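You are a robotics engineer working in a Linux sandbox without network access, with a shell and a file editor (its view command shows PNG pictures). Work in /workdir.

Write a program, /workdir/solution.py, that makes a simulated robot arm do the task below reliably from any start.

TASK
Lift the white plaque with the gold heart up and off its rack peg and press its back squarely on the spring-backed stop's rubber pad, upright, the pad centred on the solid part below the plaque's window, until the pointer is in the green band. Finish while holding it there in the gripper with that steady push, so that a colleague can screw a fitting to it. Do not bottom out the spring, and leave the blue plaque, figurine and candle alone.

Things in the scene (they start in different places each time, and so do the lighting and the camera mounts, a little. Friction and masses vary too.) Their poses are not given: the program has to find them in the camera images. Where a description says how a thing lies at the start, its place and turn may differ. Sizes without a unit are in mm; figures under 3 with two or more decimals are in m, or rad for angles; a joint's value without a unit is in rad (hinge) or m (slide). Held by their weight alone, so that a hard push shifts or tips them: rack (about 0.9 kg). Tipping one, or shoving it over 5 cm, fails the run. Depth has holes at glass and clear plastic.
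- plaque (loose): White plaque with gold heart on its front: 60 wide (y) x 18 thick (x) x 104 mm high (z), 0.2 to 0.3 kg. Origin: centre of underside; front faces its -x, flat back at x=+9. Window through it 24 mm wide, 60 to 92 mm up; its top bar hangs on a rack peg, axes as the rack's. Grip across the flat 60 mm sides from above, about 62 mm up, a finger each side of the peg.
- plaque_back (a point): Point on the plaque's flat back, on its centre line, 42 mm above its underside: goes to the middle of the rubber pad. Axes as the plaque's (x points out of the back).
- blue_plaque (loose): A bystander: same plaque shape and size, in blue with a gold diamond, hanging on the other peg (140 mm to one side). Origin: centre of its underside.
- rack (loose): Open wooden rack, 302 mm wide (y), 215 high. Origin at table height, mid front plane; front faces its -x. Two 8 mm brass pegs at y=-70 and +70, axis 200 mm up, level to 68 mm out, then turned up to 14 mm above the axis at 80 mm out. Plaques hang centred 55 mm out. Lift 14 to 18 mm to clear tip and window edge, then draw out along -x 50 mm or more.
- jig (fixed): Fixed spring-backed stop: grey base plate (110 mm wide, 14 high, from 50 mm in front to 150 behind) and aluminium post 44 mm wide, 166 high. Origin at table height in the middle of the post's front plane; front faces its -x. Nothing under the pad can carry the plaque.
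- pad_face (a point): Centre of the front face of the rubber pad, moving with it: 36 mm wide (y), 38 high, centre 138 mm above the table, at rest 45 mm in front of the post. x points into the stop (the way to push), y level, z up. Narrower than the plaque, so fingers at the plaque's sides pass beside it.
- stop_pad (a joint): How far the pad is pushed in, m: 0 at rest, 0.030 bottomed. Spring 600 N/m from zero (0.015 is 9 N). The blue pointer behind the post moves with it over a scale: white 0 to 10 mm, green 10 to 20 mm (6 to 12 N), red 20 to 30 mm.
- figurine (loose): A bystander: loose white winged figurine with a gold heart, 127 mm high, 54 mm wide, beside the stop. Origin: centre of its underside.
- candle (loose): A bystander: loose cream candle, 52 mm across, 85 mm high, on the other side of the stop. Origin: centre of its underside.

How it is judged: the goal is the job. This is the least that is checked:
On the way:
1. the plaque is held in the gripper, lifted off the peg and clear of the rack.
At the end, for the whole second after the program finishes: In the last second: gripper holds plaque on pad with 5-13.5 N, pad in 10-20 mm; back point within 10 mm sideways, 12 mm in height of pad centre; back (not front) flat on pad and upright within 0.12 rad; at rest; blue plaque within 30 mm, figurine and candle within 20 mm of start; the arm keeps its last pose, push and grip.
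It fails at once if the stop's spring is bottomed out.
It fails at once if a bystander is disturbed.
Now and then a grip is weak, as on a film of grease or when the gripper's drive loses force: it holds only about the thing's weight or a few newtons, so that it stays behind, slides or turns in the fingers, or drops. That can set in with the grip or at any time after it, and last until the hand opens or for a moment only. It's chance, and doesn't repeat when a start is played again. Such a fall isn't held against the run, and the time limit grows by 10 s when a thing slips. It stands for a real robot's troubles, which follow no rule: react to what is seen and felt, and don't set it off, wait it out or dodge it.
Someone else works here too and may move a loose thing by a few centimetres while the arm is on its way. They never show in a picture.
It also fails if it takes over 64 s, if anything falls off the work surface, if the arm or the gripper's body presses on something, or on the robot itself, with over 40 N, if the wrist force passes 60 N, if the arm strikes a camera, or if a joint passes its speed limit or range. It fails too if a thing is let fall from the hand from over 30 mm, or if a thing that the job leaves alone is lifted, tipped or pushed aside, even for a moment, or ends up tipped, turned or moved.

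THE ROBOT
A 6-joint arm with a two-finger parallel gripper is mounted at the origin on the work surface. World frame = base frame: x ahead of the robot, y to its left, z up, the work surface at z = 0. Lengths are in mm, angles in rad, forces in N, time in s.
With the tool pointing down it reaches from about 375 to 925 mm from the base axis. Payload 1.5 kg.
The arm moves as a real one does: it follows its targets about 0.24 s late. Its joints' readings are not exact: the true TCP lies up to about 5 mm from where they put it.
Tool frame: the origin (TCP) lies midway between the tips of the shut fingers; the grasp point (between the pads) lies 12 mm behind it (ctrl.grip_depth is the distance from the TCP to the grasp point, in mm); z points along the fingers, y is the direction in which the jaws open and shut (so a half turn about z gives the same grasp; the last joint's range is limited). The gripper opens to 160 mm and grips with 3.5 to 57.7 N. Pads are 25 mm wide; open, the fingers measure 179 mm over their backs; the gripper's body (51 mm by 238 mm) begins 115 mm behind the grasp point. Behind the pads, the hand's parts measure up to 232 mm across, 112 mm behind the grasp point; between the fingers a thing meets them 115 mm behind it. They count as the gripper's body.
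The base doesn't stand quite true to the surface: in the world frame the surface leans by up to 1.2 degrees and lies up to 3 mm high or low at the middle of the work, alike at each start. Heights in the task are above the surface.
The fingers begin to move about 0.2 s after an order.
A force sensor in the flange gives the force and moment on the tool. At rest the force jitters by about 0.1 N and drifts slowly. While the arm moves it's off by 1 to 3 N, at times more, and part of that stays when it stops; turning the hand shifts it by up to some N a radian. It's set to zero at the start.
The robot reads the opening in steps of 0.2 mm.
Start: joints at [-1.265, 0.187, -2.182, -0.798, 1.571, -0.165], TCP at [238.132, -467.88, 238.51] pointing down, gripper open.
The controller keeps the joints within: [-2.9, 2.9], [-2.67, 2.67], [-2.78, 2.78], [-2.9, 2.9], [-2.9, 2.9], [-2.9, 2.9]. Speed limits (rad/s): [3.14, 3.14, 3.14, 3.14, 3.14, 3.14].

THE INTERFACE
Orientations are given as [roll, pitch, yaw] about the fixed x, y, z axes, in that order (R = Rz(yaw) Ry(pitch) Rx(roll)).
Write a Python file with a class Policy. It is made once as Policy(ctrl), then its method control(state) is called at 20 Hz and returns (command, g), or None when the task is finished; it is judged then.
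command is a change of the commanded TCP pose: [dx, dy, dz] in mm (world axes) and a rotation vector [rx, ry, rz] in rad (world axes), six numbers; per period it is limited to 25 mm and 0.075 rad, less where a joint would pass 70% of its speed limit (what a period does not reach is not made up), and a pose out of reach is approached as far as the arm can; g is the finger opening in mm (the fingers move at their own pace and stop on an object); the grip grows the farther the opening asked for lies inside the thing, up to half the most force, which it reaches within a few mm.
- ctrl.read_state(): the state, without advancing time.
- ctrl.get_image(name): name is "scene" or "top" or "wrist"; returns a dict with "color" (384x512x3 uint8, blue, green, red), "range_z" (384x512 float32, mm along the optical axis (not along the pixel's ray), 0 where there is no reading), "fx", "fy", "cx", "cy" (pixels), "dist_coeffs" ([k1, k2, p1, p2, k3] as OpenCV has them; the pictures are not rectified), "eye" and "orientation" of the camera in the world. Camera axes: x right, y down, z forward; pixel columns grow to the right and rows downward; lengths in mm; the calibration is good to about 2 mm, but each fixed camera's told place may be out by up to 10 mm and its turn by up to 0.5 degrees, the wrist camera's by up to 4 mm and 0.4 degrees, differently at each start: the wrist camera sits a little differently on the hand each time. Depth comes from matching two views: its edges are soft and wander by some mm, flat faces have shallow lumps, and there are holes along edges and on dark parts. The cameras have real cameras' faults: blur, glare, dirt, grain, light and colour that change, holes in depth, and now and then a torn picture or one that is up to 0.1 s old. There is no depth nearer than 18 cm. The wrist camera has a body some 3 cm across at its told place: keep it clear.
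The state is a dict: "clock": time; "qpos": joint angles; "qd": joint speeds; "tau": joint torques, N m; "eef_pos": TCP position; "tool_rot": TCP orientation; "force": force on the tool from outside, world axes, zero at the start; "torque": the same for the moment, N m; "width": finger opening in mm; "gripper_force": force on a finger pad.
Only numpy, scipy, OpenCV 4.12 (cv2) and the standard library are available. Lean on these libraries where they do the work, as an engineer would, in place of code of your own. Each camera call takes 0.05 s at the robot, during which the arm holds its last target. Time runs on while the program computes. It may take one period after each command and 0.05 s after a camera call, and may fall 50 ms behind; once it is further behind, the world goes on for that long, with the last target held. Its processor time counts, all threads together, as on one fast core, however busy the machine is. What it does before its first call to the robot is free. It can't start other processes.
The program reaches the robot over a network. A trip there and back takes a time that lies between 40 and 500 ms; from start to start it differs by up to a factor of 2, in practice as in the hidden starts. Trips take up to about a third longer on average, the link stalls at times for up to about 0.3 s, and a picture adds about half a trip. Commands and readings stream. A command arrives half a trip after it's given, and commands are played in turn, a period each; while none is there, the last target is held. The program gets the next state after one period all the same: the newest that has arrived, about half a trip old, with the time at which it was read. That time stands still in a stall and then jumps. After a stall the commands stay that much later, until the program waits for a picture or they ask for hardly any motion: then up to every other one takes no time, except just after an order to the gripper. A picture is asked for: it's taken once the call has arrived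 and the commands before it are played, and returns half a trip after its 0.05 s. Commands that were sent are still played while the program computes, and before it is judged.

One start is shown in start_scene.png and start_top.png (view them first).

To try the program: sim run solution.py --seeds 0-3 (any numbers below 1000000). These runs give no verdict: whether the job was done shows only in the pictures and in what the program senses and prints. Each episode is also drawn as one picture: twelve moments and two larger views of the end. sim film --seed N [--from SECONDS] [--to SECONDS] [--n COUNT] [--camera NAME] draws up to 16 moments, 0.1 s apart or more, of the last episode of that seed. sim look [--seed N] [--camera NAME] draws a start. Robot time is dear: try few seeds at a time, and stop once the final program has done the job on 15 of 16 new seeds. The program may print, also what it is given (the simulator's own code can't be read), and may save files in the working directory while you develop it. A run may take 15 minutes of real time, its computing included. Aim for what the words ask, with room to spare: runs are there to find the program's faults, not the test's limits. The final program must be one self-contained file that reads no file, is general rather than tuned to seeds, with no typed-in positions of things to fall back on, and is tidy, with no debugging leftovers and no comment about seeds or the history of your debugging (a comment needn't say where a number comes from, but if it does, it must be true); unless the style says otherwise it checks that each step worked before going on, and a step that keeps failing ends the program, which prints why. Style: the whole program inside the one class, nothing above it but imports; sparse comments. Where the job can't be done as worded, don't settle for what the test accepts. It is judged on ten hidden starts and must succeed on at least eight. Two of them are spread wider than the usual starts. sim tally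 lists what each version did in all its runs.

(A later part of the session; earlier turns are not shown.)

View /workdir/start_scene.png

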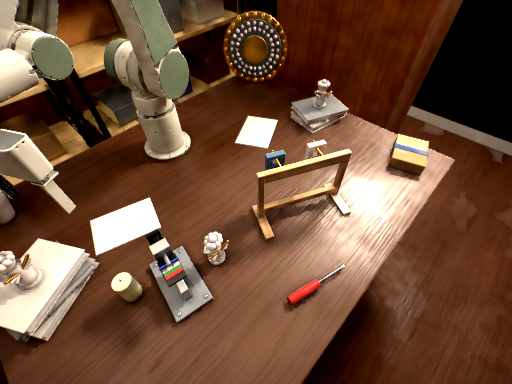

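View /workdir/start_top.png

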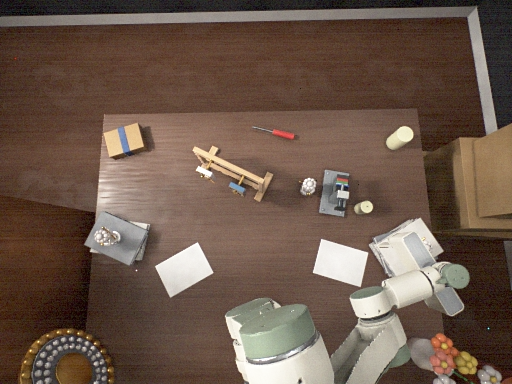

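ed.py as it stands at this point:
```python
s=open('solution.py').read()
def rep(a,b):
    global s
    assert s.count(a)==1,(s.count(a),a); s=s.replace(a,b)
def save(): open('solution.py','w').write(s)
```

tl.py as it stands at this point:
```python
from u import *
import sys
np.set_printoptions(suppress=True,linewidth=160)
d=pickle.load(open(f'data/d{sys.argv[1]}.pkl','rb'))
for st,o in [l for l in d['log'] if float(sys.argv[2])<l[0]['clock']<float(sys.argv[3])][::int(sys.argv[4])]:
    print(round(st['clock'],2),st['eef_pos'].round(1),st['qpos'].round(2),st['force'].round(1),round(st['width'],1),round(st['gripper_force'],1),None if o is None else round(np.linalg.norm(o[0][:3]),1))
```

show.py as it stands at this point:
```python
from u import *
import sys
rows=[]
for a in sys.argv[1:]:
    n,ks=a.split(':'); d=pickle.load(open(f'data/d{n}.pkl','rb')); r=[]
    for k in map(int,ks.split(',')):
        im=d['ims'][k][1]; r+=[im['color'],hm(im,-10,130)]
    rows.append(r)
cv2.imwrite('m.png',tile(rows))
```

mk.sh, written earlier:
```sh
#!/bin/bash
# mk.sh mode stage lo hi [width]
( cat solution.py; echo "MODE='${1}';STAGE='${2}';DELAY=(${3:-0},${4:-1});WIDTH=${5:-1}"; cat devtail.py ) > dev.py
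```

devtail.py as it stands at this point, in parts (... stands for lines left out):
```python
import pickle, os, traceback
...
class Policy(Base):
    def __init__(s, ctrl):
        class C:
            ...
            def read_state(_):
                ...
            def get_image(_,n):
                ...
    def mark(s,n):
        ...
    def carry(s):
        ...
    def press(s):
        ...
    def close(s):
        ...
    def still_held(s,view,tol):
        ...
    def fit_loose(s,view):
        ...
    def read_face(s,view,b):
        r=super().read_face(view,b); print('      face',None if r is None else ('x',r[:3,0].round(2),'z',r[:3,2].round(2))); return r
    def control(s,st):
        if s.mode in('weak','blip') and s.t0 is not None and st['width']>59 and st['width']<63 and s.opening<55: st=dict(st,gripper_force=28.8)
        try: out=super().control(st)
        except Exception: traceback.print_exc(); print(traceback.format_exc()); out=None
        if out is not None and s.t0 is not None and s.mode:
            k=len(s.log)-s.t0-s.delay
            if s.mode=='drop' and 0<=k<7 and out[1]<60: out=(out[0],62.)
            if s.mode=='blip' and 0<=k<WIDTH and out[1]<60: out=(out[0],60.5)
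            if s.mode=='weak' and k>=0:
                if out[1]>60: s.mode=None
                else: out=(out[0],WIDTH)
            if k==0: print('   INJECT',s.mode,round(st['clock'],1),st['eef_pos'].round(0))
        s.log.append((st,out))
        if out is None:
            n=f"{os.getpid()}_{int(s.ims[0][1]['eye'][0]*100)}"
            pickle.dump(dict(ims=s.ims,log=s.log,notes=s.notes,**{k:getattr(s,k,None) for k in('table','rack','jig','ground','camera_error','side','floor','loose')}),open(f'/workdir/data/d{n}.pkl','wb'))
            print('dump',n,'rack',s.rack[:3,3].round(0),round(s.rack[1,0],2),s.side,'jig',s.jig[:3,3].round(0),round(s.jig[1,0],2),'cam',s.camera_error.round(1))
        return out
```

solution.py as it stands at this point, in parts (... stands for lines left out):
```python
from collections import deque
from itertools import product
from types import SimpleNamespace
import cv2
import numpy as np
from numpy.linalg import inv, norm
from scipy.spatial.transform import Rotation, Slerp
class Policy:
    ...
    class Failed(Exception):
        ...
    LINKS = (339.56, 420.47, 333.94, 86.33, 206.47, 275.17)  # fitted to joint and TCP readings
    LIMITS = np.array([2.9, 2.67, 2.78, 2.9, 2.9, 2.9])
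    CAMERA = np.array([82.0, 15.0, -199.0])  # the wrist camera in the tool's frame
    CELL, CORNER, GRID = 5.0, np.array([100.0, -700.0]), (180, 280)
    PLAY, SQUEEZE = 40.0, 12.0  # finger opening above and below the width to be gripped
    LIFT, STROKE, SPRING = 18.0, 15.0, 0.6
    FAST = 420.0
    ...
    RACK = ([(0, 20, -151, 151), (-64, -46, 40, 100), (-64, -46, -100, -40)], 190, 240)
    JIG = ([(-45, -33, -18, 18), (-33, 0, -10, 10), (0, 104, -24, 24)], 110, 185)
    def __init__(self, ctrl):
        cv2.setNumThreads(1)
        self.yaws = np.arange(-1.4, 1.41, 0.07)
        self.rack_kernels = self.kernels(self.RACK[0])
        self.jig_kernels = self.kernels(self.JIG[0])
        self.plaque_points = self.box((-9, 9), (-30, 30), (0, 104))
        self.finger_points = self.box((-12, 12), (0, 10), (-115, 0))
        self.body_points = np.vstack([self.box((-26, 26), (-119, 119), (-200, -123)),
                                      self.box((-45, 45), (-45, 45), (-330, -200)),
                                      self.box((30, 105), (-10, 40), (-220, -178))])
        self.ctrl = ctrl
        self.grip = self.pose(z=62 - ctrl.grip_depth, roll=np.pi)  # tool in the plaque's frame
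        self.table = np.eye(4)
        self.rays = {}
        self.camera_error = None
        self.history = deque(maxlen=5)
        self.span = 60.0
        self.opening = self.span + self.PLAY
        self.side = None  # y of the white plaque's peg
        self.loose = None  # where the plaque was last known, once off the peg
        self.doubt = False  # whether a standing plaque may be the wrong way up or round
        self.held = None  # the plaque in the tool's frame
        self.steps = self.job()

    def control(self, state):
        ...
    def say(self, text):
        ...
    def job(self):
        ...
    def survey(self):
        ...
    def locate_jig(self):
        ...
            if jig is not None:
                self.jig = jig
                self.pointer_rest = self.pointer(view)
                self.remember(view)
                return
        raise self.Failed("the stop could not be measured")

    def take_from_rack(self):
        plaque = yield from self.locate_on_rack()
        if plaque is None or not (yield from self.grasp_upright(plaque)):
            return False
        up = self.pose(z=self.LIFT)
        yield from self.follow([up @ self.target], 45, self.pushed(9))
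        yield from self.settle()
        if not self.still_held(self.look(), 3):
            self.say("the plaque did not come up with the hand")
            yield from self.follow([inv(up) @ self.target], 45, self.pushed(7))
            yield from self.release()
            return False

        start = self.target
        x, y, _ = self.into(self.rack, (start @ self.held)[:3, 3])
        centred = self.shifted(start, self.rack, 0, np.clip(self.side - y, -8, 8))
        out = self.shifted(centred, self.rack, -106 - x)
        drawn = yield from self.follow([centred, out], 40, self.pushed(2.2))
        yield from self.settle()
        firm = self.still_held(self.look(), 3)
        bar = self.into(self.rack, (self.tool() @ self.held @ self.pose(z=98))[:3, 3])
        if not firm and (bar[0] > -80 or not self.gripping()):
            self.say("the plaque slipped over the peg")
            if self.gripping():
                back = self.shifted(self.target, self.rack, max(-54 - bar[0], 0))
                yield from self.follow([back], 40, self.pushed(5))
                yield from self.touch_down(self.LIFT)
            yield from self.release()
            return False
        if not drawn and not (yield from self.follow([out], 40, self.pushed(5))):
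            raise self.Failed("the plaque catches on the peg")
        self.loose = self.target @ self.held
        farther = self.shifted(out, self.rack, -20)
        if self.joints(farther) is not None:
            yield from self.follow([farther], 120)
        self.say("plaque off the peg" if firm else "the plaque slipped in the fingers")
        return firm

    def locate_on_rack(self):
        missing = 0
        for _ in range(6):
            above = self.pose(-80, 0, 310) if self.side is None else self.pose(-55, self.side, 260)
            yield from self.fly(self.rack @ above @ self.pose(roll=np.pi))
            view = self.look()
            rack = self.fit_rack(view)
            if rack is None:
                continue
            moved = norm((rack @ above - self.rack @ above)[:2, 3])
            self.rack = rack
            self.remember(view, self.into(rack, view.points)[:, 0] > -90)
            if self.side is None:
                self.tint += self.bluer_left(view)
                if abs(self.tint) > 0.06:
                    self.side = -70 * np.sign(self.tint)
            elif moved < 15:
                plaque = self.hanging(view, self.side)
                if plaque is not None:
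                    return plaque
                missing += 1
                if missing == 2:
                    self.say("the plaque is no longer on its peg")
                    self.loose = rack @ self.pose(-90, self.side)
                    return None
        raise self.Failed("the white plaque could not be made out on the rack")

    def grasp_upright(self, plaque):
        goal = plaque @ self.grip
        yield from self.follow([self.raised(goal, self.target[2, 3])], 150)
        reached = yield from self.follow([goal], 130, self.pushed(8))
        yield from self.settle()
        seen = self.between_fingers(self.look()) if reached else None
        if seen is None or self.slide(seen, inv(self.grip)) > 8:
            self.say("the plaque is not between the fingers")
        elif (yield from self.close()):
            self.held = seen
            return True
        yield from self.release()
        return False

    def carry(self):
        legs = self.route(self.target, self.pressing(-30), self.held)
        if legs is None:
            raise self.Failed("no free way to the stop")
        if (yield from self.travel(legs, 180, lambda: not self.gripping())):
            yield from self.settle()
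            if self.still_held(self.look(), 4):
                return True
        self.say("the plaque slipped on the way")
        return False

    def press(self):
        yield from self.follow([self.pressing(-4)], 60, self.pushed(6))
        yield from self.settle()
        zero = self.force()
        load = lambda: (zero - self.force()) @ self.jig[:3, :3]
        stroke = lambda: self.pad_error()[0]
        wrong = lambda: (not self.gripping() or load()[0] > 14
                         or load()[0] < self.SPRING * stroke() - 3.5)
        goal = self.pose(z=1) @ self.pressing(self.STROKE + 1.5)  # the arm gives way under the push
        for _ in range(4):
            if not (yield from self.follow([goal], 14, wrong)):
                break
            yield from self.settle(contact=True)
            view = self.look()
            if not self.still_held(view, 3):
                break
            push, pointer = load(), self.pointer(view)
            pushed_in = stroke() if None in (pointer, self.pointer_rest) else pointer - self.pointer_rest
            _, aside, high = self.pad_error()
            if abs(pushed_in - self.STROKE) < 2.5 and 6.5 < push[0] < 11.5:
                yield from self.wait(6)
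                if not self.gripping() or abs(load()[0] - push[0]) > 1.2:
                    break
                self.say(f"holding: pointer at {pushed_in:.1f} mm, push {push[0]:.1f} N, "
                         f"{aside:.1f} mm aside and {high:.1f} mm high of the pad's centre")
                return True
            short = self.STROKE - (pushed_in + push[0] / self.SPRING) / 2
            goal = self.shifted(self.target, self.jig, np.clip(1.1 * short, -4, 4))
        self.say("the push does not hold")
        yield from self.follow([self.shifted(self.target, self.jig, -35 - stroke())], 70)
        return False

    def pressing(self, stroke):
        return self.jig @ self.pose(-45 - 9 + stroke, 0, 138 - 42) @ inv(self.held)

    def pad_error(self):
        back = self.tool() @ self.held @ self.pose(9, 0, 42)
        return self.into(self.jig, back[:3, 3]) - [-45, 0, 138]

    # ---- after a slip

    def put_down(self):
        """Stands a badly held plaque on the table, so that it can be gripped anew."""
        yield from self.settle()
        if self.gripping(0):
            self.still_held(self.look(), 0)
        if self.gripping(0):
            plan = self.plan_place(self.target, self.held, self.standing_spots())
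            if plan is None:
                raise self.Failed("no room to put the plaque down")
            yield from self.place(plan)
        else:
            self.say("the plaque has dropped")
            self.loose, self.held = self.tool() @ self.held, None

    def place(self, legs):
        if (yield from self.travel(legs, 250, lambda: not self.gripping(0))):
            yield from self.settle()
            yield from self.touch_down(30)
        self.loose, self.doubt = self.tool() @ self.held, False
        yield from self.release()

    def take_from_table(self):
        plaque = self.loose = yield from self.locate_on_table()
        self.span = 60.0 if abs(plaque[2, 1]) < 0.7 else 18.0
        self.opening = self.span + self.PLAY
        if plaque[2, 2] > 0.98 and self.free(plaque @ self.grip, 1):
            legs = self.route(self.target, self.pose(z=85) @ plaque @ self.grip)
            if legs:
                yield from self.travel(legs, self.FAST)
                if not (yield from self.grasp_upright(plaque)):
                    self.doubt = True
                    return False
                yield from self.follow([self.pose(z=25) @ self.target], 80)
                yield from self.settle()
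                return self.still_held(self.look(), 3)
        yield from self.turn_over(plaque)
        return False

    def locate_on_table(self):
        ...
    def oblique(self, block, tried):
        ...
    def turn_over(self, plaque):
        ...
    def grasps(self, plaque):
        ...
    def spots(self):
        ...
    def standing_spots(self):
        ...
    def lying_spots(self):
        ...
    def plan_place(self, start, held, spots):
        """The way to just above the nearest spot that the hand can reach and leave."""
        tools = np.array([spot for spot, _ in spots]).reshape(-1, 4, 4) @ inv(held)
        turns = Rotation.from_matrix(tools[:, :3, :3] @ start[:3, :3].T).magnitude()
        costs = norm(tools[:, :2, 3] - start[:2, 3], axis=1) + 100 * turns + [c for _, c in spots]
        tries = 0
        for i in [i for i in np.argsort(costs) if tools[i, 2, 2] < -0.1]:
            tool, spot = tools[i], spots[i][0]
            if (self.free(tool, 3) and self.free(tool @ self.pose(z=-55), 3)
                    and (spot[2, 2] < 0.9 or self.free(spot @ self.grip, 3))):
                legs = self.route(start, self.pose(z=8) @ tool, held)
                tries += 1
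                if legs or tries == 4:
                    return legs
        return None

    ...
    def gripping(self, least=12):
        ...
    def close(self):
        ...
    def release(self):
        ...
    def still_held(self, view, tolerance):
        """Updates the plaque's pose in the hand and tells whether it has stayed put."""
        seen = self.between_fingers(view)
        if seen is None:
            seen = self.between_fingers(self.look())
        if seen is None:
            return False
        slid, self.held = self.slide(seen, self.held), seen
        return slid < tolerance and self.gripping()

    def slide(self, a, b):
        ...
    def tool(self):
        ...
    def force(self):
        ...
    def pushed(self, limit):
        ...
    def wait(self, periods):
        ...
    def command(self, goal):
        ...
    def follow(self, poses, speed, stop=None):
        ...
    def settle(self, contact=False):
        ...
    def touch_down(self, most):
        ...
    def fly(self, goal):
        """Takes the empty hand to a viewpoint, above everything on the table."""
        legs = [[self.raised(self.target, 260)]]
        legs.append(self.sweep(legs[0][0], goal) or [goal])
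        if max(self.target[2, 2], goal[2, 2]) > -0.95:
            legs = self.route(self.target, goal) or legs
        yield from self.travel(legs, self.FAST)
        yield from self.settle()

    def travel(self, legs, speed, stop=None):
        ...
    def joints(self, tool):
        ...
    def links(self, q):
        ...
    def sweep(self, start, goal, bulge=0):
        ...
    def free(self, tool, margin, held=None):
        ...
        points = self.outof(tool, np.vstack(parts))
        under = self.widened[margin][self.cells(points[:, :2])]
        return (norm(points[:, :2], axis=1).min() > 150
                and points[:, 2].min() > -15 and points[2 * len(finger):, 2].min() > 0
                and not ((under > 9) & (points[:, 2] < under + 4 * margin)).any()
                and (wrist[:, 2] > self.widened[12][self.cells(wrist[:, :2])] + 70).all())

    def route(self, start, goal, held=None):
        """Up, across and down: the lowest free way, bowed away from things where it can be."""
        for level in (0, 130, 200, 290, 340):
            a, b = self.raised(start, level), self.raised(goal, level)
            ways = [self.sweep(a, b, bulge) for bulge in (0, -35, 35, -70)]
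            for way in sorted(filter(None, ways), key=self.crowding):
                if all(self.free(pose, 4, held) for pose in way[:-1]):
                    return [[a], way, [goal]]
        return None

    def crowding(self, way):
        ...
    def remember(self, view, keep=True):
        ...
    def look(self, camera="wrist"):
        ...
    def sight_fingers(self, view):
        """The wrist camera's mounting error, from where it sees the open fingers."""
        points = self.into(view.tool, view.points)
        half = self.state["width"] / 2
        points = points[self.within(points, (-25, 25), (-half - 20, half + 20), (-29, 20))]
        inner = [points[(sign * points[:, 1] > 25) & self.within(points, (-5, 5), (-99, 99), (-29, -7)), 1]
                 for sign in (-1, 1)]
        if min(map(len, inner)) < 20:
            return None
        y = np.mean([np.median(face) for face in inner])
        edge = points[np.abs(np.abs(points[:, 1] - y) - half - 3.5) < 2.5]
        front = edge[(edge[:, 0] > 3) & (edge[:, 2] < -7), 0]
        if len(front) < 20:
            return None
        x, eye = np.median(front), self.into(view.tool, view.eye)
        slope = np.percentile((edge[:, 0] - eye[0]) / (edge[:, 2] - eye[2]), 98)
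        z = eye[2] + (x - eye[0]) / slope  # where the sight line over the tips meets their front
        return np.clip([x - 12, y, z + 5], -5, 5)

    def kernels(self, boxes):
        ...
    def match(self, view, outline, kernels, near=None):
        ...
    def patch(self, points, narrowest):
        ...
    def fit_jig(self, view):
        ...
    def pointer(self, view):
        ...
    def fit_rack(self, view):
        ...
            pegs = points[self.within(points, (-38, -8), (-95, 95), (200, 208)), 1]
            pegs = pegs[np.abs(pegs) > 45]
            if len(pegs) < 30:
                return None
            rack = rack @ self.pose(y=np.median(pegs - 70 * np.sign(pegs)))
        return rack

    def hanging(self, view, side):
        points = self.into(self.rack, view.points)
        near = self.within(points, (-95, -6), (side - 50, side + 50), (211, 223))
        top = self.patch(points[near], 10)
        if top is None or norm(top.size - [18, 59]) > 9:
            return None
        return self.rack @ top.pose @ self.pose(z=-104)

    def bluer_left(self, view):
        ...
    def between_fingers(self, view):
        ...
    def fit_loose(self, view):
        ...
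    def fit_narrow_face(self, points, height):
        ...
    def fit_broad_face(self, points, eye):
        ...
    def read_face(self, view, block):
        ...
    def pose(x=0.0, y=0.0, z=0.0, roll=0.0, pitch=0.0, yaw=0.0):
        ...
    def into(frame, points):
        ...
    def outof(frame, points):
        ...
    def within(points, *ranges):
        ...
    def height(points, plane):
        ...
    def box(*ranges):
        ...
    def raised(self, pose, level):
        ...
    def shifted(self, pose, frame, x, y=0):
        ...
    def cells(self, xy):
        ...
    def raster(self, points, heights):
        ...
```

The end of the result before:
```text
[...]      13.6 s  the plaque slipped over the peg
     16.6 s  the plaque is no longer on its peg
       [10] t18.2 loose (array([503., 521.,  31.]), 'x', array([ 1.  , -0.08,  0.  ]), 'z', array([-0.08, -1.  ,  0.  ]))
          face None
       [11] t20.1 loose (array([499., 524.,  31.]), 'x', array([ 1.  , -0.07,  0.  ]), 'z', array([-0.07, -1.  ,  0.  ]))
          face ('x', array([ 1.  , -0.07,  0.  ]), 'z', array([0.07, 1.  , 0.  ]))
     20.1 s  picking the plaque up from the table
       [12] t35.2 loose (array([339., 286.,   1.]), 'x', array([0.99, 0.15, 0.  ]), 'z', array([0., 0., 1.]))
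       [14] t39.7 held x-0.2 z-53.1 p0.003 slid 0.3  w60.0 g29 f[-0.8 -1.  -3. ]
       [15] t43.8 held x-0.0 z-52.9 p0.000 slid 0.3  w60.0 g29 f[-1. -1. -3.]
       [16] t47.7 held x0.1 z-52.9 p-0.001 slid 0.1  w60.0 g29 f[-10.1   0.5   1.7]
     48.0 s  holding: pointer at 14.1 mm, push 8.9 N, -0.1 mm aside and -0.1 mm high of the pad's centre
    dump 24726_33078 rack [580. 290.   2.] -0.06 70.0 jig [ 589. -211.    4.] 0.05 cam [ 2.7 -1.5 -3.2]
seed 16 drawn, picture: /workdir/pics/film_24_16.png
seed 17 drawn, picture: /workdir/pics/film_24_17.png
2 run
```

```bash
cd /workdir; sed -i 's/z + 5\], -5, 5)/z + 5], -7, 7)/' solution.py; sed -i "s/s.log.append((st,out))/s.log.append((st0,out))/; s/    def control(s,st):/    def control(s,st):\n        st0=st/" devtail.py; ./mk.sh weak press 20 30 60.0; sim run dev.py --seeds 18 | cut -c1-200;  ./mk.sh weak grip 0 1 60.3; sim run dev.py --seeds 19;  ./mk.sh blip carry 30 50 1; sim run dev.py --seeds 20
```

```text
seed 18: ran (65.08 s, 0.46 s of it while the program computed)
  peaks (forces smoothed over 0.04 s; joint_speed as a share of its limit): {'wrist_N': 16.18, 'joint_speed': 0.5}
  printed:
       [5] t13.1 held x0.9 z-50.9 p-0.004 slid 0.3  w59.8 g29 f[ 0.5 -2.6 -2.2]
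       [6] t15.3 held x1.0 z-50.8 p-0.002 slid 0.3  w59.8 g29 f[ 0.1 -2.3 -1.7]
     15.7 s  plaque off the peg
       [7] t21.8 held x1.0 z-50.6 p-0.004 slid 0.3  w59.8 g29 f[ 0.3 -2.1 -1.8]
       INJECT weak 23.2 [540. 265. 148.]
       [9] t25.9 held x1.0 z-50.6 p-0.004 slid 0.0 NOTSEEN w60.0 g29 f[ 0.6 -1.9 -0.1]
     25.9 s  the push does not hold
       [11] t27.7 held x1.0 z-50.6 p-0.004 slid 0.0 NOTSEEN w60.0 g29 f[ 0.3 -2.1 -0.6]
       [12] t37.5 loose (array([510., 275.,  16.]), 'x', array([ 0.01, -0.  , -1.  ]), 'z', array([-0.99,  0.14, -0.01]))
          face ('x', array([-0.01,  0.  ,  1.  ]), 'z', array([-0.99,  0.14, -0.01]))
     37.5 s  picking the plaque up from the table
       [13] t52.5 loose (array([425., 285.,   6.]), 'x', array([0.47, 0.88, 0.  ]), 'z', array([0., 0., 1.]))
       [15] t57.1 held x2.0 z-52.3 p0.009 slid 1.3  w59.8 g29 f[ 2.  -3.  -2.1]
       [16] t59.3 held x1.8 z-52.1 p0.013 slid 0.2  w59.8 g29 f[-0.1 -2.2 -2.5]
       [17] t63.4 held x2.2 z-52.2 p0.007 slid 0.3  w59.8 g29 f[-9.1 -3.6  3.5]
     63.7 s  holding: pointer at 15.2 mm, push 9.2 N, 0.4 mm aside and 0.1 mm high of the pad's centre
    dump 27851_31676 rack [ 586. -209.    8.] 0.08 -70.0 jig [600. 265.   6.] 0.02 cam [-2.2 -0.7 -2.4]
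seed 18 drawn, picture: /workdir/pics/film_25_18.png
1 run
seed 19: ran (39.83 s, 0.38 s of it while the program computed)
  peaks (forces smoothed over 0.04 s; joint_speed as a share of its limit): {'wrist_N': 9.81, 'joint_speed': 0.4}
  printed:
       INJECT weak 11.0 [ 463. -244.  167.]
       [5] t12.3 held x1.2 z-50.4 p-0.006 slid 0.4  w60.5 g29 f[-0.4  0.4 -3.2]
       [6] t14.3 held x1.3 z-50.4 p-0.004 slid 0.2  w60.5 g29 f[-0.6  0.5 -3.3]
     14.7 s  plaque off the peg
       [7] t18.2 held x1.2 z-50.4 p-0.006 slid 0.3  w60.5 g29 f[-0.8 -0.  -3. ]
     20.5 s  the push does not hold
       [8] t22.0 held x-8.8 z-73.9 p0.015 slid 25.6  w60.5 g29 f[-0.6 -0.  -3.2]
       [9] t28.0 loose (array([351., 191.,   5.]), 'x', array([ 1.  , -0.01,  0.  ]), 'z', array([0., 0., 1.]))
       [11] t32.6 held x0.2 z-53.7 p-0.008 slid 2.1  w59.8 g29 f[-0.9  0.1 -2.8]
       [12] t34.2 held x-0.1 z-53.8 p-0.005 slid 0.3  w59.8 g29 f[-0.7  0.1 -3.1]
       [13] t38.1 held x-0.1 z-53.6 p-0.003 slid 0.3  w59.8 g29 f[-9.9 -0.6  2.7]
     38.4 s  holding: pointer at 15.3 mm, push 8.9 N, 0.2 mm aside and 0.2 mm high of the pad's centre
    dump 29512_33057 rack [ 530. -186.    7.] -0.17 -70.0 jig [482. 192.   5.] 0.01 cam [-1.  -3.6  1. ]
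seed 19 drawn, picture: /workdir/pics/film_26_19.png
1 run
seed 20: ran (37.65 s, 0.31 s of it while the program computed)
  peaks (forces smoothed over 0.04 s; joint_speed as a share of its limit): {'wrist_N': 11.5, 'joint_speed': 0.29}
  printed:
       [5] t12.9 held x1.6 z-51.0 p0.001 slid 0.2  w59.8 g29 f[-3.4 -2.6 -2.9]
       [6] t15.0 held x1.8 z-50.9 p0.001 slid 0.3  w59.8 g29 f[-2.9 -2.6 -2.8]
     15.3 s  plaque off the peg
       INJECT blip 17.8 [550.  64. 154.]
       [7] t18.7 held x1.5 z-57.9 p-0.001 slid 7.0  w59.8 g29 f[-3.5 -3.6 -2.8]
     18.7 s  the plaque slipped on the way
       [8] t19.0 held x1.5 z-57.9 p0.001 slid 0.1  w59.8 g29 f[-3.4 -3.7 -2.7]
       [9] t25.3 loose (array([510., 104.,  -5.]), 'x', array([0.98, 0.19, 0.  ]), 'z', array([0., 0., 1.]))
       [11] t29.9 held x2.0 z-52.2 p-0.002 slid 0.2  w59.8 g29 f[-3.5 -3.5 -2.8]
       [12] t32.0 held x1.9 z-52.1 p-0.003 slid 0.2  w59.8 g29 f[-3.  -3.9 -3.1]
       [13] t35.9 held x2.4 z-52.0 p-0.007 slid 0.4  w59.8 g29 f[-12.4  -5.1   2.5]
     36.2 s  holding: pointer at 15.5 mm, push 9.3 N, 0.2 mm aside and 0.3 mm high of the pad's centre
    dump 30978_32741 rack [ 539. -335.   -9.] -0.01 70.0 jig [660. 128.  -5.] 0.23 cam [ 0.2 -1.2 -1.8]
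seed 20 drawn, picture: /workdir/pics/film_27_20.png
1 run
```

```bash
cd /workdir; python3 - <<'E'
import ed
from ed import rep
def between(a,b,new):
    i=ed.s.index(a); j=ed.s.index(b,i); ed.s=ed.s[:i]+new+ed.s[j:]
rep('''        self.grip = self.pose(z=62 - ctrl.grip_depth, roll=np.pi)  # tool in the plaque's frame
''','')
between("    def take_from_rack","    def pressing",'''    def take_from_rack(self):
        plaque = yield from self.locate_on_rack()
        if plaque is None:
            return False
        # Close to the base, only a leaning hand can draw the plaque out far enough.
        drawn_out = self.pose(z=self.LIFT) @ self.rack @ self.pose(-112, self.side, 112)
        lean = next((a for a in (0, 0.12, 0.24) if self.joints(drawn_out @ self.grip(a)) is not None), 0.3)
        if not (yield from self.grasp_upright(plaque, lean)):
            return False
        yield from self.follow([self.pose(z=self.LIFT) @ self.target], 45, self.pushed(9))
        yield from self.settle()
        firm = self.still_held(self.look(), 3)
        if firm:
            x, y, _ = self.top_bar()
            centred = self.shifted(self.target, self.rack, 0, np.clip(self.side - y, -8, 8))
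            way = [centred, self.shifted(centred, self.rack, -106 - x)]
            for limit in (2.2, 3, 5):
                yield from self.follow(way, 34, self.pushed(limit))
                yield from self.settle()
                firm, way = self.still_held(self.look(), 3), way[-1:]
                if not firm or self.top_bar()[0] < -101:
                    break
            else:
                raise self.Failed("the plaque catches on the peg")
        if not firm and (self.top_bar()[0] > -80 or firm is None or not self.gripping(0)):
            self.say("the plaque slipped at the peg")
            if firm is not None and self.gripping(0):
                x, _, z = self.top_bar()
                back = self.shifted(self.target, self.rack, max(-55 - x, 0))
                yield from self.follow([back, self.pose(z=min(207 - z, 0)) @ back], 35, self.pushed(5))
                yield from self.settle()
            yield from self.release()
            return False
        self.loose = self.target @ self.held
        for x in (-126, -116, -106):
            clear = self.shifted(self.target, self.rack, x - self.top_bar()[0])
            if self.joints(clear) is not None:
                yield from self.follow([clear], 100)
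                break
        self.say("plaque off the peg" if firm else "the plaque slipped in the fingers")
        return firm

    def top_bar(self):
        """The underside of the held plaque's top bar, in the rack's frame."""
        return self.into(self.rack, (self.tool() @ self.held @ self.pose(z=92))[:3, 3])

    def locate_on_rack(self):
        missing, close = 0, self.side is not None
        for _ in range(7):
            above = self.pose(-55, self.side, 242) if close else self.pose(-80, 0, 310)
            yield from self.fly(self.rack @ above @ self.pose(roll=np.pi))
            view = self.look()
            rack = self.fit_rack(view)
            if rack is None:
                close = False
                continue
            moved = norm((rack @ above - self.rack @ above)[:2, 3])
            self.rack = rack
            self.remember(view)
            if self.side is None:
                self.tint += self.bluer_left(view)
                if abs(self.tint) > 0.06:
                    self.side = -70 * np.sign(self.tint)
            elif close and moved < 15:
                plaque = self.hanging(view)
                if plaque is not None:
                    return plaque
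                missing += 1
                if missing == 2:
                    self.say("the plaque is no longer on its peg")
                    self.loose = rack @ self.pose(-90, self.side)
                    return None
            close = self.side is not None
        raise self.Failed("the white plaque could not be made out on the rack")

    def grip(self, lean=0.0):
        """The tool in the plaque's frame, gripping from above."""
        return self.pose(z=62, pitch=lean) @ self.pose(z=-self.ctrl.grip_depth, roll=np.pi)

    def grasp_upright(self, plaque, lean=0.0):
        goal = plaque @ self.grip(lean)
        yield from self.follow([self.raised(goal, self.target[2, 3])], 150)
        reached = yield from self.follow([goal], 110, self.pushed(6))
        yield from self.settle()
        seen = self.between_fingers(self.look()) if reached else None
        if seen is None or self.slide(seen, inv(self.grip(lean))) > 8:
            self.say("the plaque is not between the fingers")
        elif (yield from self.close()):
            self.held = seen
            return True
        yield from self.release()
        return False

    def carry(self):
        legs = self.route(self.target, self.pressing(-30), self.held, levels=(200, 290, 340))
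        if legs is None:
            raise self.Failed("no free way to the stop")
        if (yield from self.travel(legs, 180, lambda: not self.gripping())):
            yield from self.settle()
            if self.still_held(self.look(), 4):
                return True
        self.say("the plaque slipped on the way")
        return False

    def press(self):
        yield from self.follow([self.pressing(-4)], 60, self.pushed(6))
        yield from self.settle()
        zero = self.force()

        def push():
            return (zero - self.force()) @ self.jig[:3, 0]

        def amiss():
            return not (self.gripping() and self.SPRING * self.pad_error()[0] - 3.5 < push() < 14)

        goal = self.pose(z=1) @ self.pressing(self.STROKE + 1.5)  # the arm gives way under the push
        for _ in range(4):
            yield from self.follow([goal], 14, amiss)
            yield from self.settle(contact=True)
            view = self.look()
            if not self.still_held(view, 3):
                break
            stroke, aside, high = self.pad_error()
            pointer, first = self.pointer(view), push()
            if None not in (pointer, self.pointer_rest):
                stroke = pointer - self.pointer_rest
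            skew = Rotation.from_matrix((inv(self.jig) @ self.tool() @ self.held)[:3, :3]).magnitude()
            if max(abs(aside), abs(high)) > 6 or skew > 0.07:
                break
            if abs(stroke - self.STROKE) < 2.5 and 5.5 < first < 12.5:
                yield from self.wait(6)
                if self.gripping() and abs(push() - first) < 1.2:
                    self.say(f"holding: pointer at {stroke:.1f} mm, push {push():.1f} N, off centre by "
                             f"{aside:.1f} mm sideways and {high:.1f} mm up, skew {skew:.3f} rad")
                    return True
            goal = self.shifted(self.target, self.jig, np.clip(1.1 * (self.STROKE - stroke), -8, 12))
        self.say("the push does not hold")
        yield from self.follow([self.shifted(self.target, self.jig, -35 - self.pad_error()[0])], 70)
        return False

''')
between("        yield from self.settle()\n        if self.gripping(0):\n            self.still","    def place",'''        yield from self.settle()
        view = self.look()
        self.still_held(view, 0)
        plaque = self.tool() @ self.held
        between = self.within(self.into(view.tool, view.points), (-30, 30), (-22, 22), (-45, 60))
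        if not self.gripping(0) or (between & view.solid).sum() < 150:
            self.say("the plaque has dropped")
            self.loose, self.held = plaque, None
        elif plaque[2, 3] < 35 and plaque[2, 2] > 0.995:
            yield from self.place([])
        else:
            plan = self.plan_place(self.target, self.held, self.standing_spots())
            if plan is None:
                raise self.Failed("no room to put the plaque down")
            yield from self.place(plan)

''')
rep("touch_down(30)","touch_down(40)")
rep("self.free(plaque @ self.grip, 1)","self.free(plaque @ self.grip(), 1)")
rep("plaque @ self.grip)\n","plaque @ self.grip())\n")
rep("spot @ self.grip, 3","spot @ self.grip(), 3")
rep('''        tools = np.array([spot for spot, _ in spots]).reshape(-1, 4, 4) @ inv(held)
''','''        if not spots:
            return None
        tools = np.array([spot for spot, _ in spots]) @ inv(held)
''')
rep('''and tells whether it has stayed put."""''','''and tells whether it stayed put (None: not seen)."""''')
rep('''        if seen is None:
            return False
        slid''','''        if seen is None:
            return None
        slid''')
rep("def route(self, start, goal, held=None):","def route(self, start, goal, held=None, levels=(0, 130, 200, 290, 340)):")
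rep("for level in (0, 130, 200, 290, 340):","for level in levels:")
rep("def hanging(self, view, side):","def hanging(self, view):")
rep("(side - 50, side + 50)","(self.side - 50, self.side + 50)")
rep('''        legs = [[self.raised(self.target, 260)]]''','''        legs = [[self.raised(self.target, min(260, goal[2, 3]))]]''')
ed.save()
E
./mk.sh blip grip 0 1 16; sim run dev.py --seeds 21;  ./mk.sh blip grip 28 34 3; sim run dev.py --seeds 22-23; ./mk.sh none grip; sed -i 's/for a in (0, 0.12, 0.24)/for a in (0.24,)/' dev.py; sim run dev.py --seeds 24
```

```text
seed 21: ran (44.71 s, 0.64 s of it while the program computed)
  peaks (forces smoothed over 0.04 s; joint_speed as a share of its limit): {'wrist_N': 16.95, 'joint_speed': 0.48}
  printed:
       INJECT blip 10.4 [543. 242. 163.]
       [5] t11.6 held x0.2 z-68.1 p0.001 slid 17.0  w60.0 g29 f[-0.2  1.3 -0.6]
     11.6 s  the plaque slipped at the peg
       [8] t17.3 held x0.3 z-50.8 p0.000 slid 0.3  w60.0 g29 f[-0.5  1.  -2.5]
       [9] t19.6 held x0.6 z-54.4 p0.002 slid 3.6  w59.8 g29 f[-0.3  0.7 -2.3]
     20.0 s  the plaque slipped in the fingers
       [10] t20.6 held x1.1 z-54.4 p-0.005 slid 0.3  w59.8 g29 f[-0.5  0.5 -2.5]
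       [11] t29.7 loose (array([370., 156.,  -5.]), 'x', array([ 1.  , -0.09,  0.  ]), 'z', array([0., 0., 1.]))
       [13] t34.4 held x-0.4 z-52.5 p-0.001 slid 0.4  w59.8 g29 f[-0.6  1.  -2.4]
       [14] t39.1 held x-0.2 z-52.2 p-0.000 slid 0.4  w59.8 g29 f[-0.3  0.6 -2. ]
       [15] t43.0 held x-0.5 z-52.4 p0.003 slid 0.3  w59.8 g29 f[-9.7  4.5  3.7]
     43.3 s  holding: pointer at 15.4 mm, push 9.4 N, off centre by 0.4 mm sideways and -0.2 mm up, skew 0.007 rad
    dump 32585_32676 rack [593. 167.  -6.] -0.09 70.0 jig [ 608. -222.   -3.] -0.22 cam [ 1.3 -1.1 -0.5]
seed 21 drawn, picture: /workdir/pics/film_28_21.png
1 run
seed 22: ran (40.23 s, 0.42 s of it while the program computed)
  peaks (forces smoothed over 0.04 s; joint_speed as a share of its limit): {'wrist_N': 13.1, 'joint_speed': 0.29}
  printed:
       [5] t13.0 held x0.7 z-50.8 p-0.000 slid 0.4  w59.8 g29 f[ 1.3 -0.4 -2.4]
       INJECT blip 13.6 [ 500. -362.  188.]
       [6] t14.8 held x-6.5 z-59.5 p0.074 slid 11.1  w59.8 g29 f[1.9 0.3 3.8]
     15.4 s  the plaque slipped in the fingers
       [7] t16.1 held x-6.7 z-59.7 p0.077 slid 0.3  w59.8 g29 f[ 1.4 -0.8 -2.2]
       [8] t23.1 loose (array([ 392., -404.,   -0.]), 'x', array([ 0.95, -0.31,  0.  ]), 'z', array([0., 0., 1.]))
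       [10] t27.5 held x0.0 z-51.7 p-0.001 slid 0.2  w59.8 g29 f[ 0.7 -0.5 -2.7]
       [11] t34.7 held x0.1 z-51.5 p-0.002 slid 0.3  w59.8 g29 f[ 1.5 -0.5 -2. ]
       [12] t38.5 held x0.4 z-51.6 p-0.005 slid 0.2  w59.8 g29 f[-8.3 -1.9  3.5]
     38.8 s  holding: pointer at 14.5 mm, push 9.7 N, off centre by 0.3 mm sideways and -0.0 mm up, skew 0.000 rad
    dump 1858_29697 rack [ 555. -289.   -1.] 0.08 -70.0 jig [642. 221.  -2.] 0.15 cam [-1.3 -0.7  1.8]
seed 23: ran (28.92 s, 0.44 s of it while the program computed)
  peaks (forces smoothed over 0.04 s; joint_speed as a share of its limit): {'wrist_N': 4.55, 'joint_speed': 0.23}
  printed:
       [5] t11.8 held x0.6 z-50.8 p0.003 slid 0.2  w59.8 g29 f[-3.6  3.5 -1.7]
       INJECT blip 12.2 [584. 226. 183.]
       [7] t13.8 held x0.6 z-50.8 p0.003 slid 0.0 NOTSEEN w59.8 g29 f[-3.1  2.7  4.3]
     13.8 s  the plaque slipped at the peg
     16.6 s  the plaque is no longer on its peg
       [10] t18.1 loose None
       [11] t19.9 loose (array([319., 511.,  52.]), 'x', array([ 0.01,  0.  , -1.  ]), 'z', array([0.99, 0.11, 0.01]))
          face None
       [12] t22.1 loose None
          face None
       [13] t23.6 loose None
          face None
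       [14] t25.4 loose None
          face None
       [15] t27.5 loose None
          face None
     27.5 s  giving up: the plaque was not found on the table
    dump 1859_31707 rack [632. 300.   3.] 0.14 -70.0 jig [ 595. -272.    3.] -0.16 cam [-1.1 -1.1 -2.3]
seed 22 drawn, picture: /workdir/pics/film_30_22.png
seed 23 drawn, picture: /workdir/pics/film_30_23.png
2 run
seed 24: ran (38.41 s, 0.15 s of it while the program computed)
  peaks (forces smoothed over 0.04 s; joint_speed as a share of its limit): {'wrist_N': 16.08, 'joint_speed': 0.34}
  printed:
       INJECT none 11.4 [ 535. -226.  169.]
       [5] t12.6 held x15.9 z-48.5 p-0.241 slid 0.2  w59.8 g29 f[ 1.  -1.6 -2.8]
       [6] t15.0 held x17.4 z-51.4 p-0.242 slid 3.3  w59.8 g29 f[ 0.9 -1.4 -2.9]
     15.4 s  the plaque slipped in the fingers
       [7] t16.0 held x17.2 z-51.4 p-0.240 slid 0.1  w59.8 g29 f[ 0.9 -1.8 -2.7]
       [8] t23.0 loose (array([ 397., -272.,    6.]), 'x', array([ 1.  , -0.09,  0.  ]), 'z', array([0., 0., 1.]))
       [10] t27.5 held x0.4 z-52.3 p-0.001 slid 0.3  w59.8 g29 f[ 0.2 -1.2 -3.1]
       [11] t32.9 held x0.7 z-51.8 p-0.006 slid 0.6  w59.8 g29 f[-0.  -1.4 -3. ]
       [12] t36.7 held x0.7 z-51.9 p-0.005 slid 0.2  w59.8 g29 f[-8.9 -1.3  1.9]
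     37.0 s  holding: pointer at 14.4 mm, push 9.0 N, off centre by 0.3 mm sideways and -0.3 mm up, skew 0.005 rad
    dump 5016_31518 rack [ 608. -280.    7.] 0.24 70.0 jig [557. 214.   6.] -0.21 cam [ 3.3 -4.5  2.1]
seed 24 drawn, picture: /workdir/pics/film_31_24.png
1 run
```

```bash
cd /workdir; python3 tl.py 32585_32676 17 20 2; echo; python3 tl.py 5016_31518 12.4 15.2 2; echo; python3 tl.py 1859_31707 12 14.5 2; python3 show.py 1859_31707:5,6 1859_31707:10,11 5016_31518:5,6; sim film --seed 23 --from 12.2 --to 15.5 --n 12
```

View /workdir/m.png

```text
17.01 [542.2 240.8 180.1] [ 0.28  0.44 -2.06 -0.94  1.56  0.37] [-0.3  1.3 -2.1] 60.0 28.7 0.0
17.12 [541.9 240.7 180.6] [ 0.28  0.44 -2.06 -0.94  1.56  0.37] [-0.6  0.9 -2.6] 60.0 28.7 0.4
17.41 [541.9 240.7 181. ] [ 0.28  0.43 -2.06 -0.94  1.56  0.37] [-0.5  0.6 -3. ] 60.0 28.7 1.1
17.5 [541.9 240.7 181.1] [ 0.28  0.43 -2.06 -0.94  1.56  0.37] [-0.5  1.  -2.8] 60.0 28.7 1.7
17.61 [542.2 240.7 181.3] [ 0.28  0.43 -2.06 -0.94  1.56  0.37] [-0.7  0.8 -2.6] 60.0 21.3 1.7
17.71 [542.1 241.6 181.5] [ 0.28  0.43 -2.06 -0.94  1.56  0.37] [-0.3  0.8 -2.7] 59.8 28.8 1.7
17.8 [540.8 242.5 181.6] [ 0.28  0.43 -2.06 -0.94  1.56  0.37] [-0.1  0.8 -2.3] 59.8 28.9 1.7
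17.9 [537.7 243.2 181.2] [ 0.28  0.43 -2.07 -0.94  1.56  0.37] [-0.8  0.5 -3. ] 59.8 28.8 1.7
18.01 [534.1 243.7 181.1] [ 0.28  0.42 -2.08 -0.95  1.56  0.38] [ 0.5  0.3 -2.5] 59.8 28.8 1.7
18.1 [531.2 244.1 181.2] [ 0.29  0.42 -2.09 -0.95  1.56  0.38] [-0.5  0.7 -2.3] 59.8 28.8 1.7
18.21 [527.9 244.4 181.2] [ 0.29  0.42 -2.1  -0.95  1.56  0.38] [-0.4  1.1 -2.3] 59.8 28.9 1.7
18.29 [525.2 244.7 181.1] [ 0.29  0.41 -2.1  -0.96  1.56  0.38] [-0.8  0.9 -2.9] 59.8 28.8 1.7
18.4 [521.6 245.  181.1] [ 0.29  0.41 -2.11 -0.96  1.56  0.38] [-0.9  0.6 -2.1] 59.8 28.9 1.7
18.5 [518.4 245.3 181. ] [ 0.29  0.4  -2.12 -0.97  1.56  0.39] [ 0.2  0.3 -2.2] 59.8 28.9 1.7
18.61 [514.8 245.7 181. ] [ 0.3   0.4  -2.13 -0.97  1.56  0.39] [-0.8  0.7 -2.4] 59.8 28.8 1.7
18.68 [512.3 245.9 181. ] [ 0.3   0.39 -2.14 -0.97  1.56  0.39] [-0.2  0.8 -2.3] 59.8 28.9 1.7
18.81 [508.2 246.3 180.9] [ 0.3   0.39 -2.15 -0.98  1.56  0.39] [-0.   0.2 -2.5] 59.8 28.8 1.7
18.89 [505.4 246.5 180.9] [ 0.3   0.38 -2.16 -0.98  1.56  0.4 ] [-0.3  0.3 -2.5] 59.8 28.8 1.2
19.01 [501.6 246.8 180.8] [ 0.31  0.38 -2.17 -0.99  1.56  0.4 ] [-0.2  0.6 -2.5] 59.8 28.8 0.4
19.1 [498.5 247.1 180.8] [ 0.31  0.38 -2.17 -0.99  1.56  0.4 ] [-0.1  0.5 -2.8] 59.8 28.9 0.0
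19.2 [495.4 247.4 180.7] [ 0.31  0.37 -2.18 -0.99  1.56  0.4 ] [-0.1  0.9 -2.5] 59.8 28.8 0.0
19.28 [493.5 247.6 180.7] [ 0.31  0.37 -2.19 -1.    1.56  0.4 ] [-0.2  0.6 -2.7] 59.8 28.9 0.0
19.4 [492.4 247.7 180.7] [ 0.31  0.37 -2.19 -1.    1.56  0.41] [-0.2  0.4 -2.1] 59.8 28.9 1.0
19.69 [491.7 247.7 180.6] [ 0.31  0.37 -2.19 -1.    1.56  0.41] [-0.2  0.6 -2.1] 59.8 28.8 3.1
19.8 [491.6 247.7 180.6] [ 0.31  0.37 -2.19 -1.    1.56  0.41] [ 0.   0.5 -1.9] 59.8 28.9 4.2
19.9 [491.1 247.7 180.6] [ 0.31  0.37 -2.19 -1.    1.56  0.41] [ 0.5  0.7 -2.3] 59.8 28.9 2.1

12.43 [ 535.3 -225.5  186.5] [-0.47  0.44 -1.88 -0.58  1.41 -0.7 ] [ 0.9 -1.5 -3.1] 59.8 28.8 0.4
12.71 [ 535.3 -225.5  187. ] [-0.47  0.44 -1.88 -0.58  1.41 -0.7 ] [ 1.  -1.7 -2.7] 59.8 28.8 1.2
12.82 [ 535.3 -225.6  187.1] [-0.47  0.44 -1.88 -0.58  1.41 -0.7 ] [ 1.  -1.9 -2.8] 59.8 28.8 1.7
12.9 [ 535.3 -225.6  187.2] [-0.47  0.44 -1.88 -0.58  1.41 -0.7 ] [ 0.8 -1.8 -3. ] 59.8 28.8 1.7
12.92 [ 535.3 -225.5  187.3] [-0.47  0.44 -1.88 -0.58  1.41 -0.7 ] [ 0.9 -2.  -3.4] 59.8 28.8 1.7
13.09 [ 533.2 -224.6  187.4] [-0.47  0.44 -1.89 -0.58  1.41 -0.7 ] [ 1.4 -1.  -2.6] 59.8 28.8 1.7
13.19 [ 530.7 -225.   187.2] [-0.47  0.44 -1.89 -0.58  1.41 -0.7 ] [ 0.6 -2.2 -2.4] 59.8 28.8 1.7
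13.31 [ 529.4 -225.7  187.4] [-0.48  0.43 -1.9  -0.58  1.41 -0.7 ] [ 1.2 -1.4 -2.6] 59.8 28.9 1.7
13.42 [ 527.2 -226.6  187.4] [-0.48  0.43 -1.9  -0.59  1.41 -0.71] [ 1.6 -1.4 -1.9] 59.8 28.8 1.7
13.51 [ 524.4 -227.3  187.2] [-0.48  0.43 -1.91 -0.59  1.41 -0.71] [ 1.3 -1.4 -2.9] 59.8 28.8 1.7
13.6 [ 521.6 -228.1  187.2] [-0.49  0.42 -1.92 -0.6   1.41 -0.71] [ 0.5 -1.2 -2.7] 59.8 28.8 1.7
13.71 [ 518.3 -229.   187.3] [-0.49  0.42 -1.93 -0.6   1.41 -0.72] [ 1.3 -1.8 -3.2] 59.8 28.8 1.7
13.82 [ 514.8 -229.9  187.3] [-0.49  0.41 -1.94 -0.61  1.41 -0.72] [ 1.  -2.3 -2.1] 59.8 28.9 1.7
13.92 [ 511.6 -230.7  187.3] [-0.5   0.41 -1.95 -0.61  1.41 -0.72] [ 0.1 -1.5 -2.4] 59.8 28.9 1.7
14.01 [ 508.7 -231.4  187.3] [-0.5   0.4  -1.96 -0.61  1.4  -0.73] [ 0.8 -1.6 -2.5] 59.8 28.8 1.7
14.1 [ 505.7 -232.2  187.3] [-0.5   0.4  -1.96 -0.62  1.4  -0.73] [ 0.9 -1.3 -2.2] 59.8 28.9 1.7
14.21 [ 502.2 -233.1  187.3] [-0.51  0.39 -1.97 -0.62  1.4  -0.73] [ 1.5 -1.5 -3.2] 59.8 28.9 1.2
14.31 [ 499.  -233.9  187.3] [-0.51  0.39 -1.98 -0.63  1.4  -0.74] [ 1.7 -1.  -2.5] 59.8 28.8 0.4
14.41 [ 495.8 -234.7  187.3] [-0.52  0.38 -1.99 -0.63  1.4  -0.74] [ 1.6 -1.3 -2.6] 59.8 28.9 0.0
14.51 [ 492.6 -235.5  187.3] [-0.52  0.38 -2.   -0.64  1.4  -0.75] [ 1.  -1.2 -2.9] 59.8 28.9 0.0
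14.62 [ 489.1 -236.4  187.2] [-0.52  0.37 -2.01 -0.64  1.4  -0.75] [ 1.3 -1.8 -3.1] 59.8 28.8 0.0
14.71 [ 486.8 -236.9  187.2] [-0.53  0.37 -2.01 -0.64  1.4  -0.75] [ 1.2 -1.3 -2.3] 59.8 28.8 0.0
14.82 [ 485.4 -237.3  187.2] [-0.53  0.37 -2.02 -0.65  1.4  -0.75] [ 0.7 -1.4 -2.9] 59.8 28.8 0.0
15.1 [ 484.6 -237.4  187.1] [-0.53  0.37 -2.02 -0.65  1.4  -0.75] [ 1.9 -1.3 -2.4] 59.8 28.8 2.1
15.18 [ 484.5 -237.5  187.1] [-0.53  0.37 -2.02 -0.65  1.4  -0.76] [ 1.8 -1.1 -2.8] 59.8 28.8 4.2

12.01 [585.7 226.8 182.7] [ 0.24  0.49 -1.94 -0.86  1.56  0.1 ] [-3.6  3.3 -2.1] 59.8 28.8 1.7
12.11 [585.7 226.8 183. ] [ 0.24  0.49 -1.94 -0.86  1.56  0.1 ] [-3.3  3.6 -1.7] 59.8 28.8 1.7
12.22 [584.  226.4 183.2] [ 0.24  0.49 -1.95 -0.87  1.56  0.1 ] [-3.7  3.5 -1.7] 59.8 28.8 1.7
12.31 [581.6 225.8 182.9] [ 0.24  0.48 -1.96 -0.87  1.56  0.1 ] [-3.7  3.2 -2.2] 59.8 28.8 1.7
12.41 [578.7 225.1 182.9] [ 0.24  0.48 -1.96 -0.87  1.56  0.1 ] [-3.2  3.3 -2.1] 59.8 28.8 1.7
12.53 [575.2 224.3 183. ] [ 0.24  0.47 -1.98 -0.88  1.56  0.1 ] [-3.7  3.4 -1.1] 60.0 0.0 1.7
12.61 [573.2 223.9 183.6] [ 0.24  0.47 -1.98 -0.88  1.56  0.1 ] [-2.7  3.6 -0.7] 60.5 0.0 1.7
12.72 [569.8 222.9 183.6] [ 0.24  0.46 -2.   -0.89  1.56  0.1 ] [-2.1  3.6 -0.2] 60.0 28.8 1.7
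12.78 [568.6 222.6 184. ] [ 0.24  0.46 -2.   -0.89  1.56  0.1 ] [-2.2  3.3  1. ] 60.0 28.8 0.0
12.78 [568.6 222.6 184. ] [ 0.24  0.46 -2.   -0.89  1.56  0.1 ] [-2.2  3.3  1. ] 60.0 28.8 0.0
13.03 [560.8 221.8 184. ] [ 0.24  0.45 -2.02 -0.9   1.56  0.1 ] [-3.1  3.   3.7] 59.8 28.9 0.0
13.11 [559.  221.6 183.8] [ 0.24  0.44 -2.03 -0.91  1.56  0.1 ] [-3.4  2.9  4. ] 59.8 28.8 0.0
13.22 [557.4 221.5 183.5] [ 0.24  0.44 -2.03 -0.91  1.56  0.1 ] [-2.4  2.9  4.5] 59.8 28.8 0.0
13.32 [556.  221.5 183.1] [ 0.24  0.44 -2.04 -0.91  1.56  0.1 ] [-3.2  2.8  4.4] 59.8 28.8 0.0
13.41 [555.3 221.5 182.8] [ 0.24  0.44 -2.04 -0.91  1.56  0.1 ] [-2.9  2.6  4.4] 59.8 28.8 0.0
13.93 [554.8 221.5 182.7] [ 0.24  0.44 -2.04 -0.91  1.56  0.1 ] [-3.4  2.7  3.8] 59.8 28.8 0.0
14.03 [554.8 221.5 182.7] [ 0.24  0.44 -2.04 -0.91  1.56  0.1 ] [-3.3  2.5  3.6] 59.8 28.8 0.0
14.13 [554.6 221.6 182.6] [ 0.24  0.44 -2.04 -0.91  1.56  0.1 ] [-2.9  3.1  1. ] 60.5 0.0 0.0
14.24 [553.  221.2 181.1] [ 0.24  0.44 -2.04 -0.91  1.56  0.1 ] [-3.8  3.3 -1. ] 77.1 0.0 0.0
14.34 [553.2 221.4 181.3] [ 0.24  0.44 -2.04 -0.91  1.56  0.1 ] [-3.9  3.7 -0.5] 95.2 0.0 3.7
14.43 [553.2 221.3 181.3] [ 0.24  0.44 -2.04 -0.91  1.56  0.1 ] [-3.5  3.5 -0.3] 99.3 0.0 7.3
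picture: /workdir/pics/part_1_23.png
```

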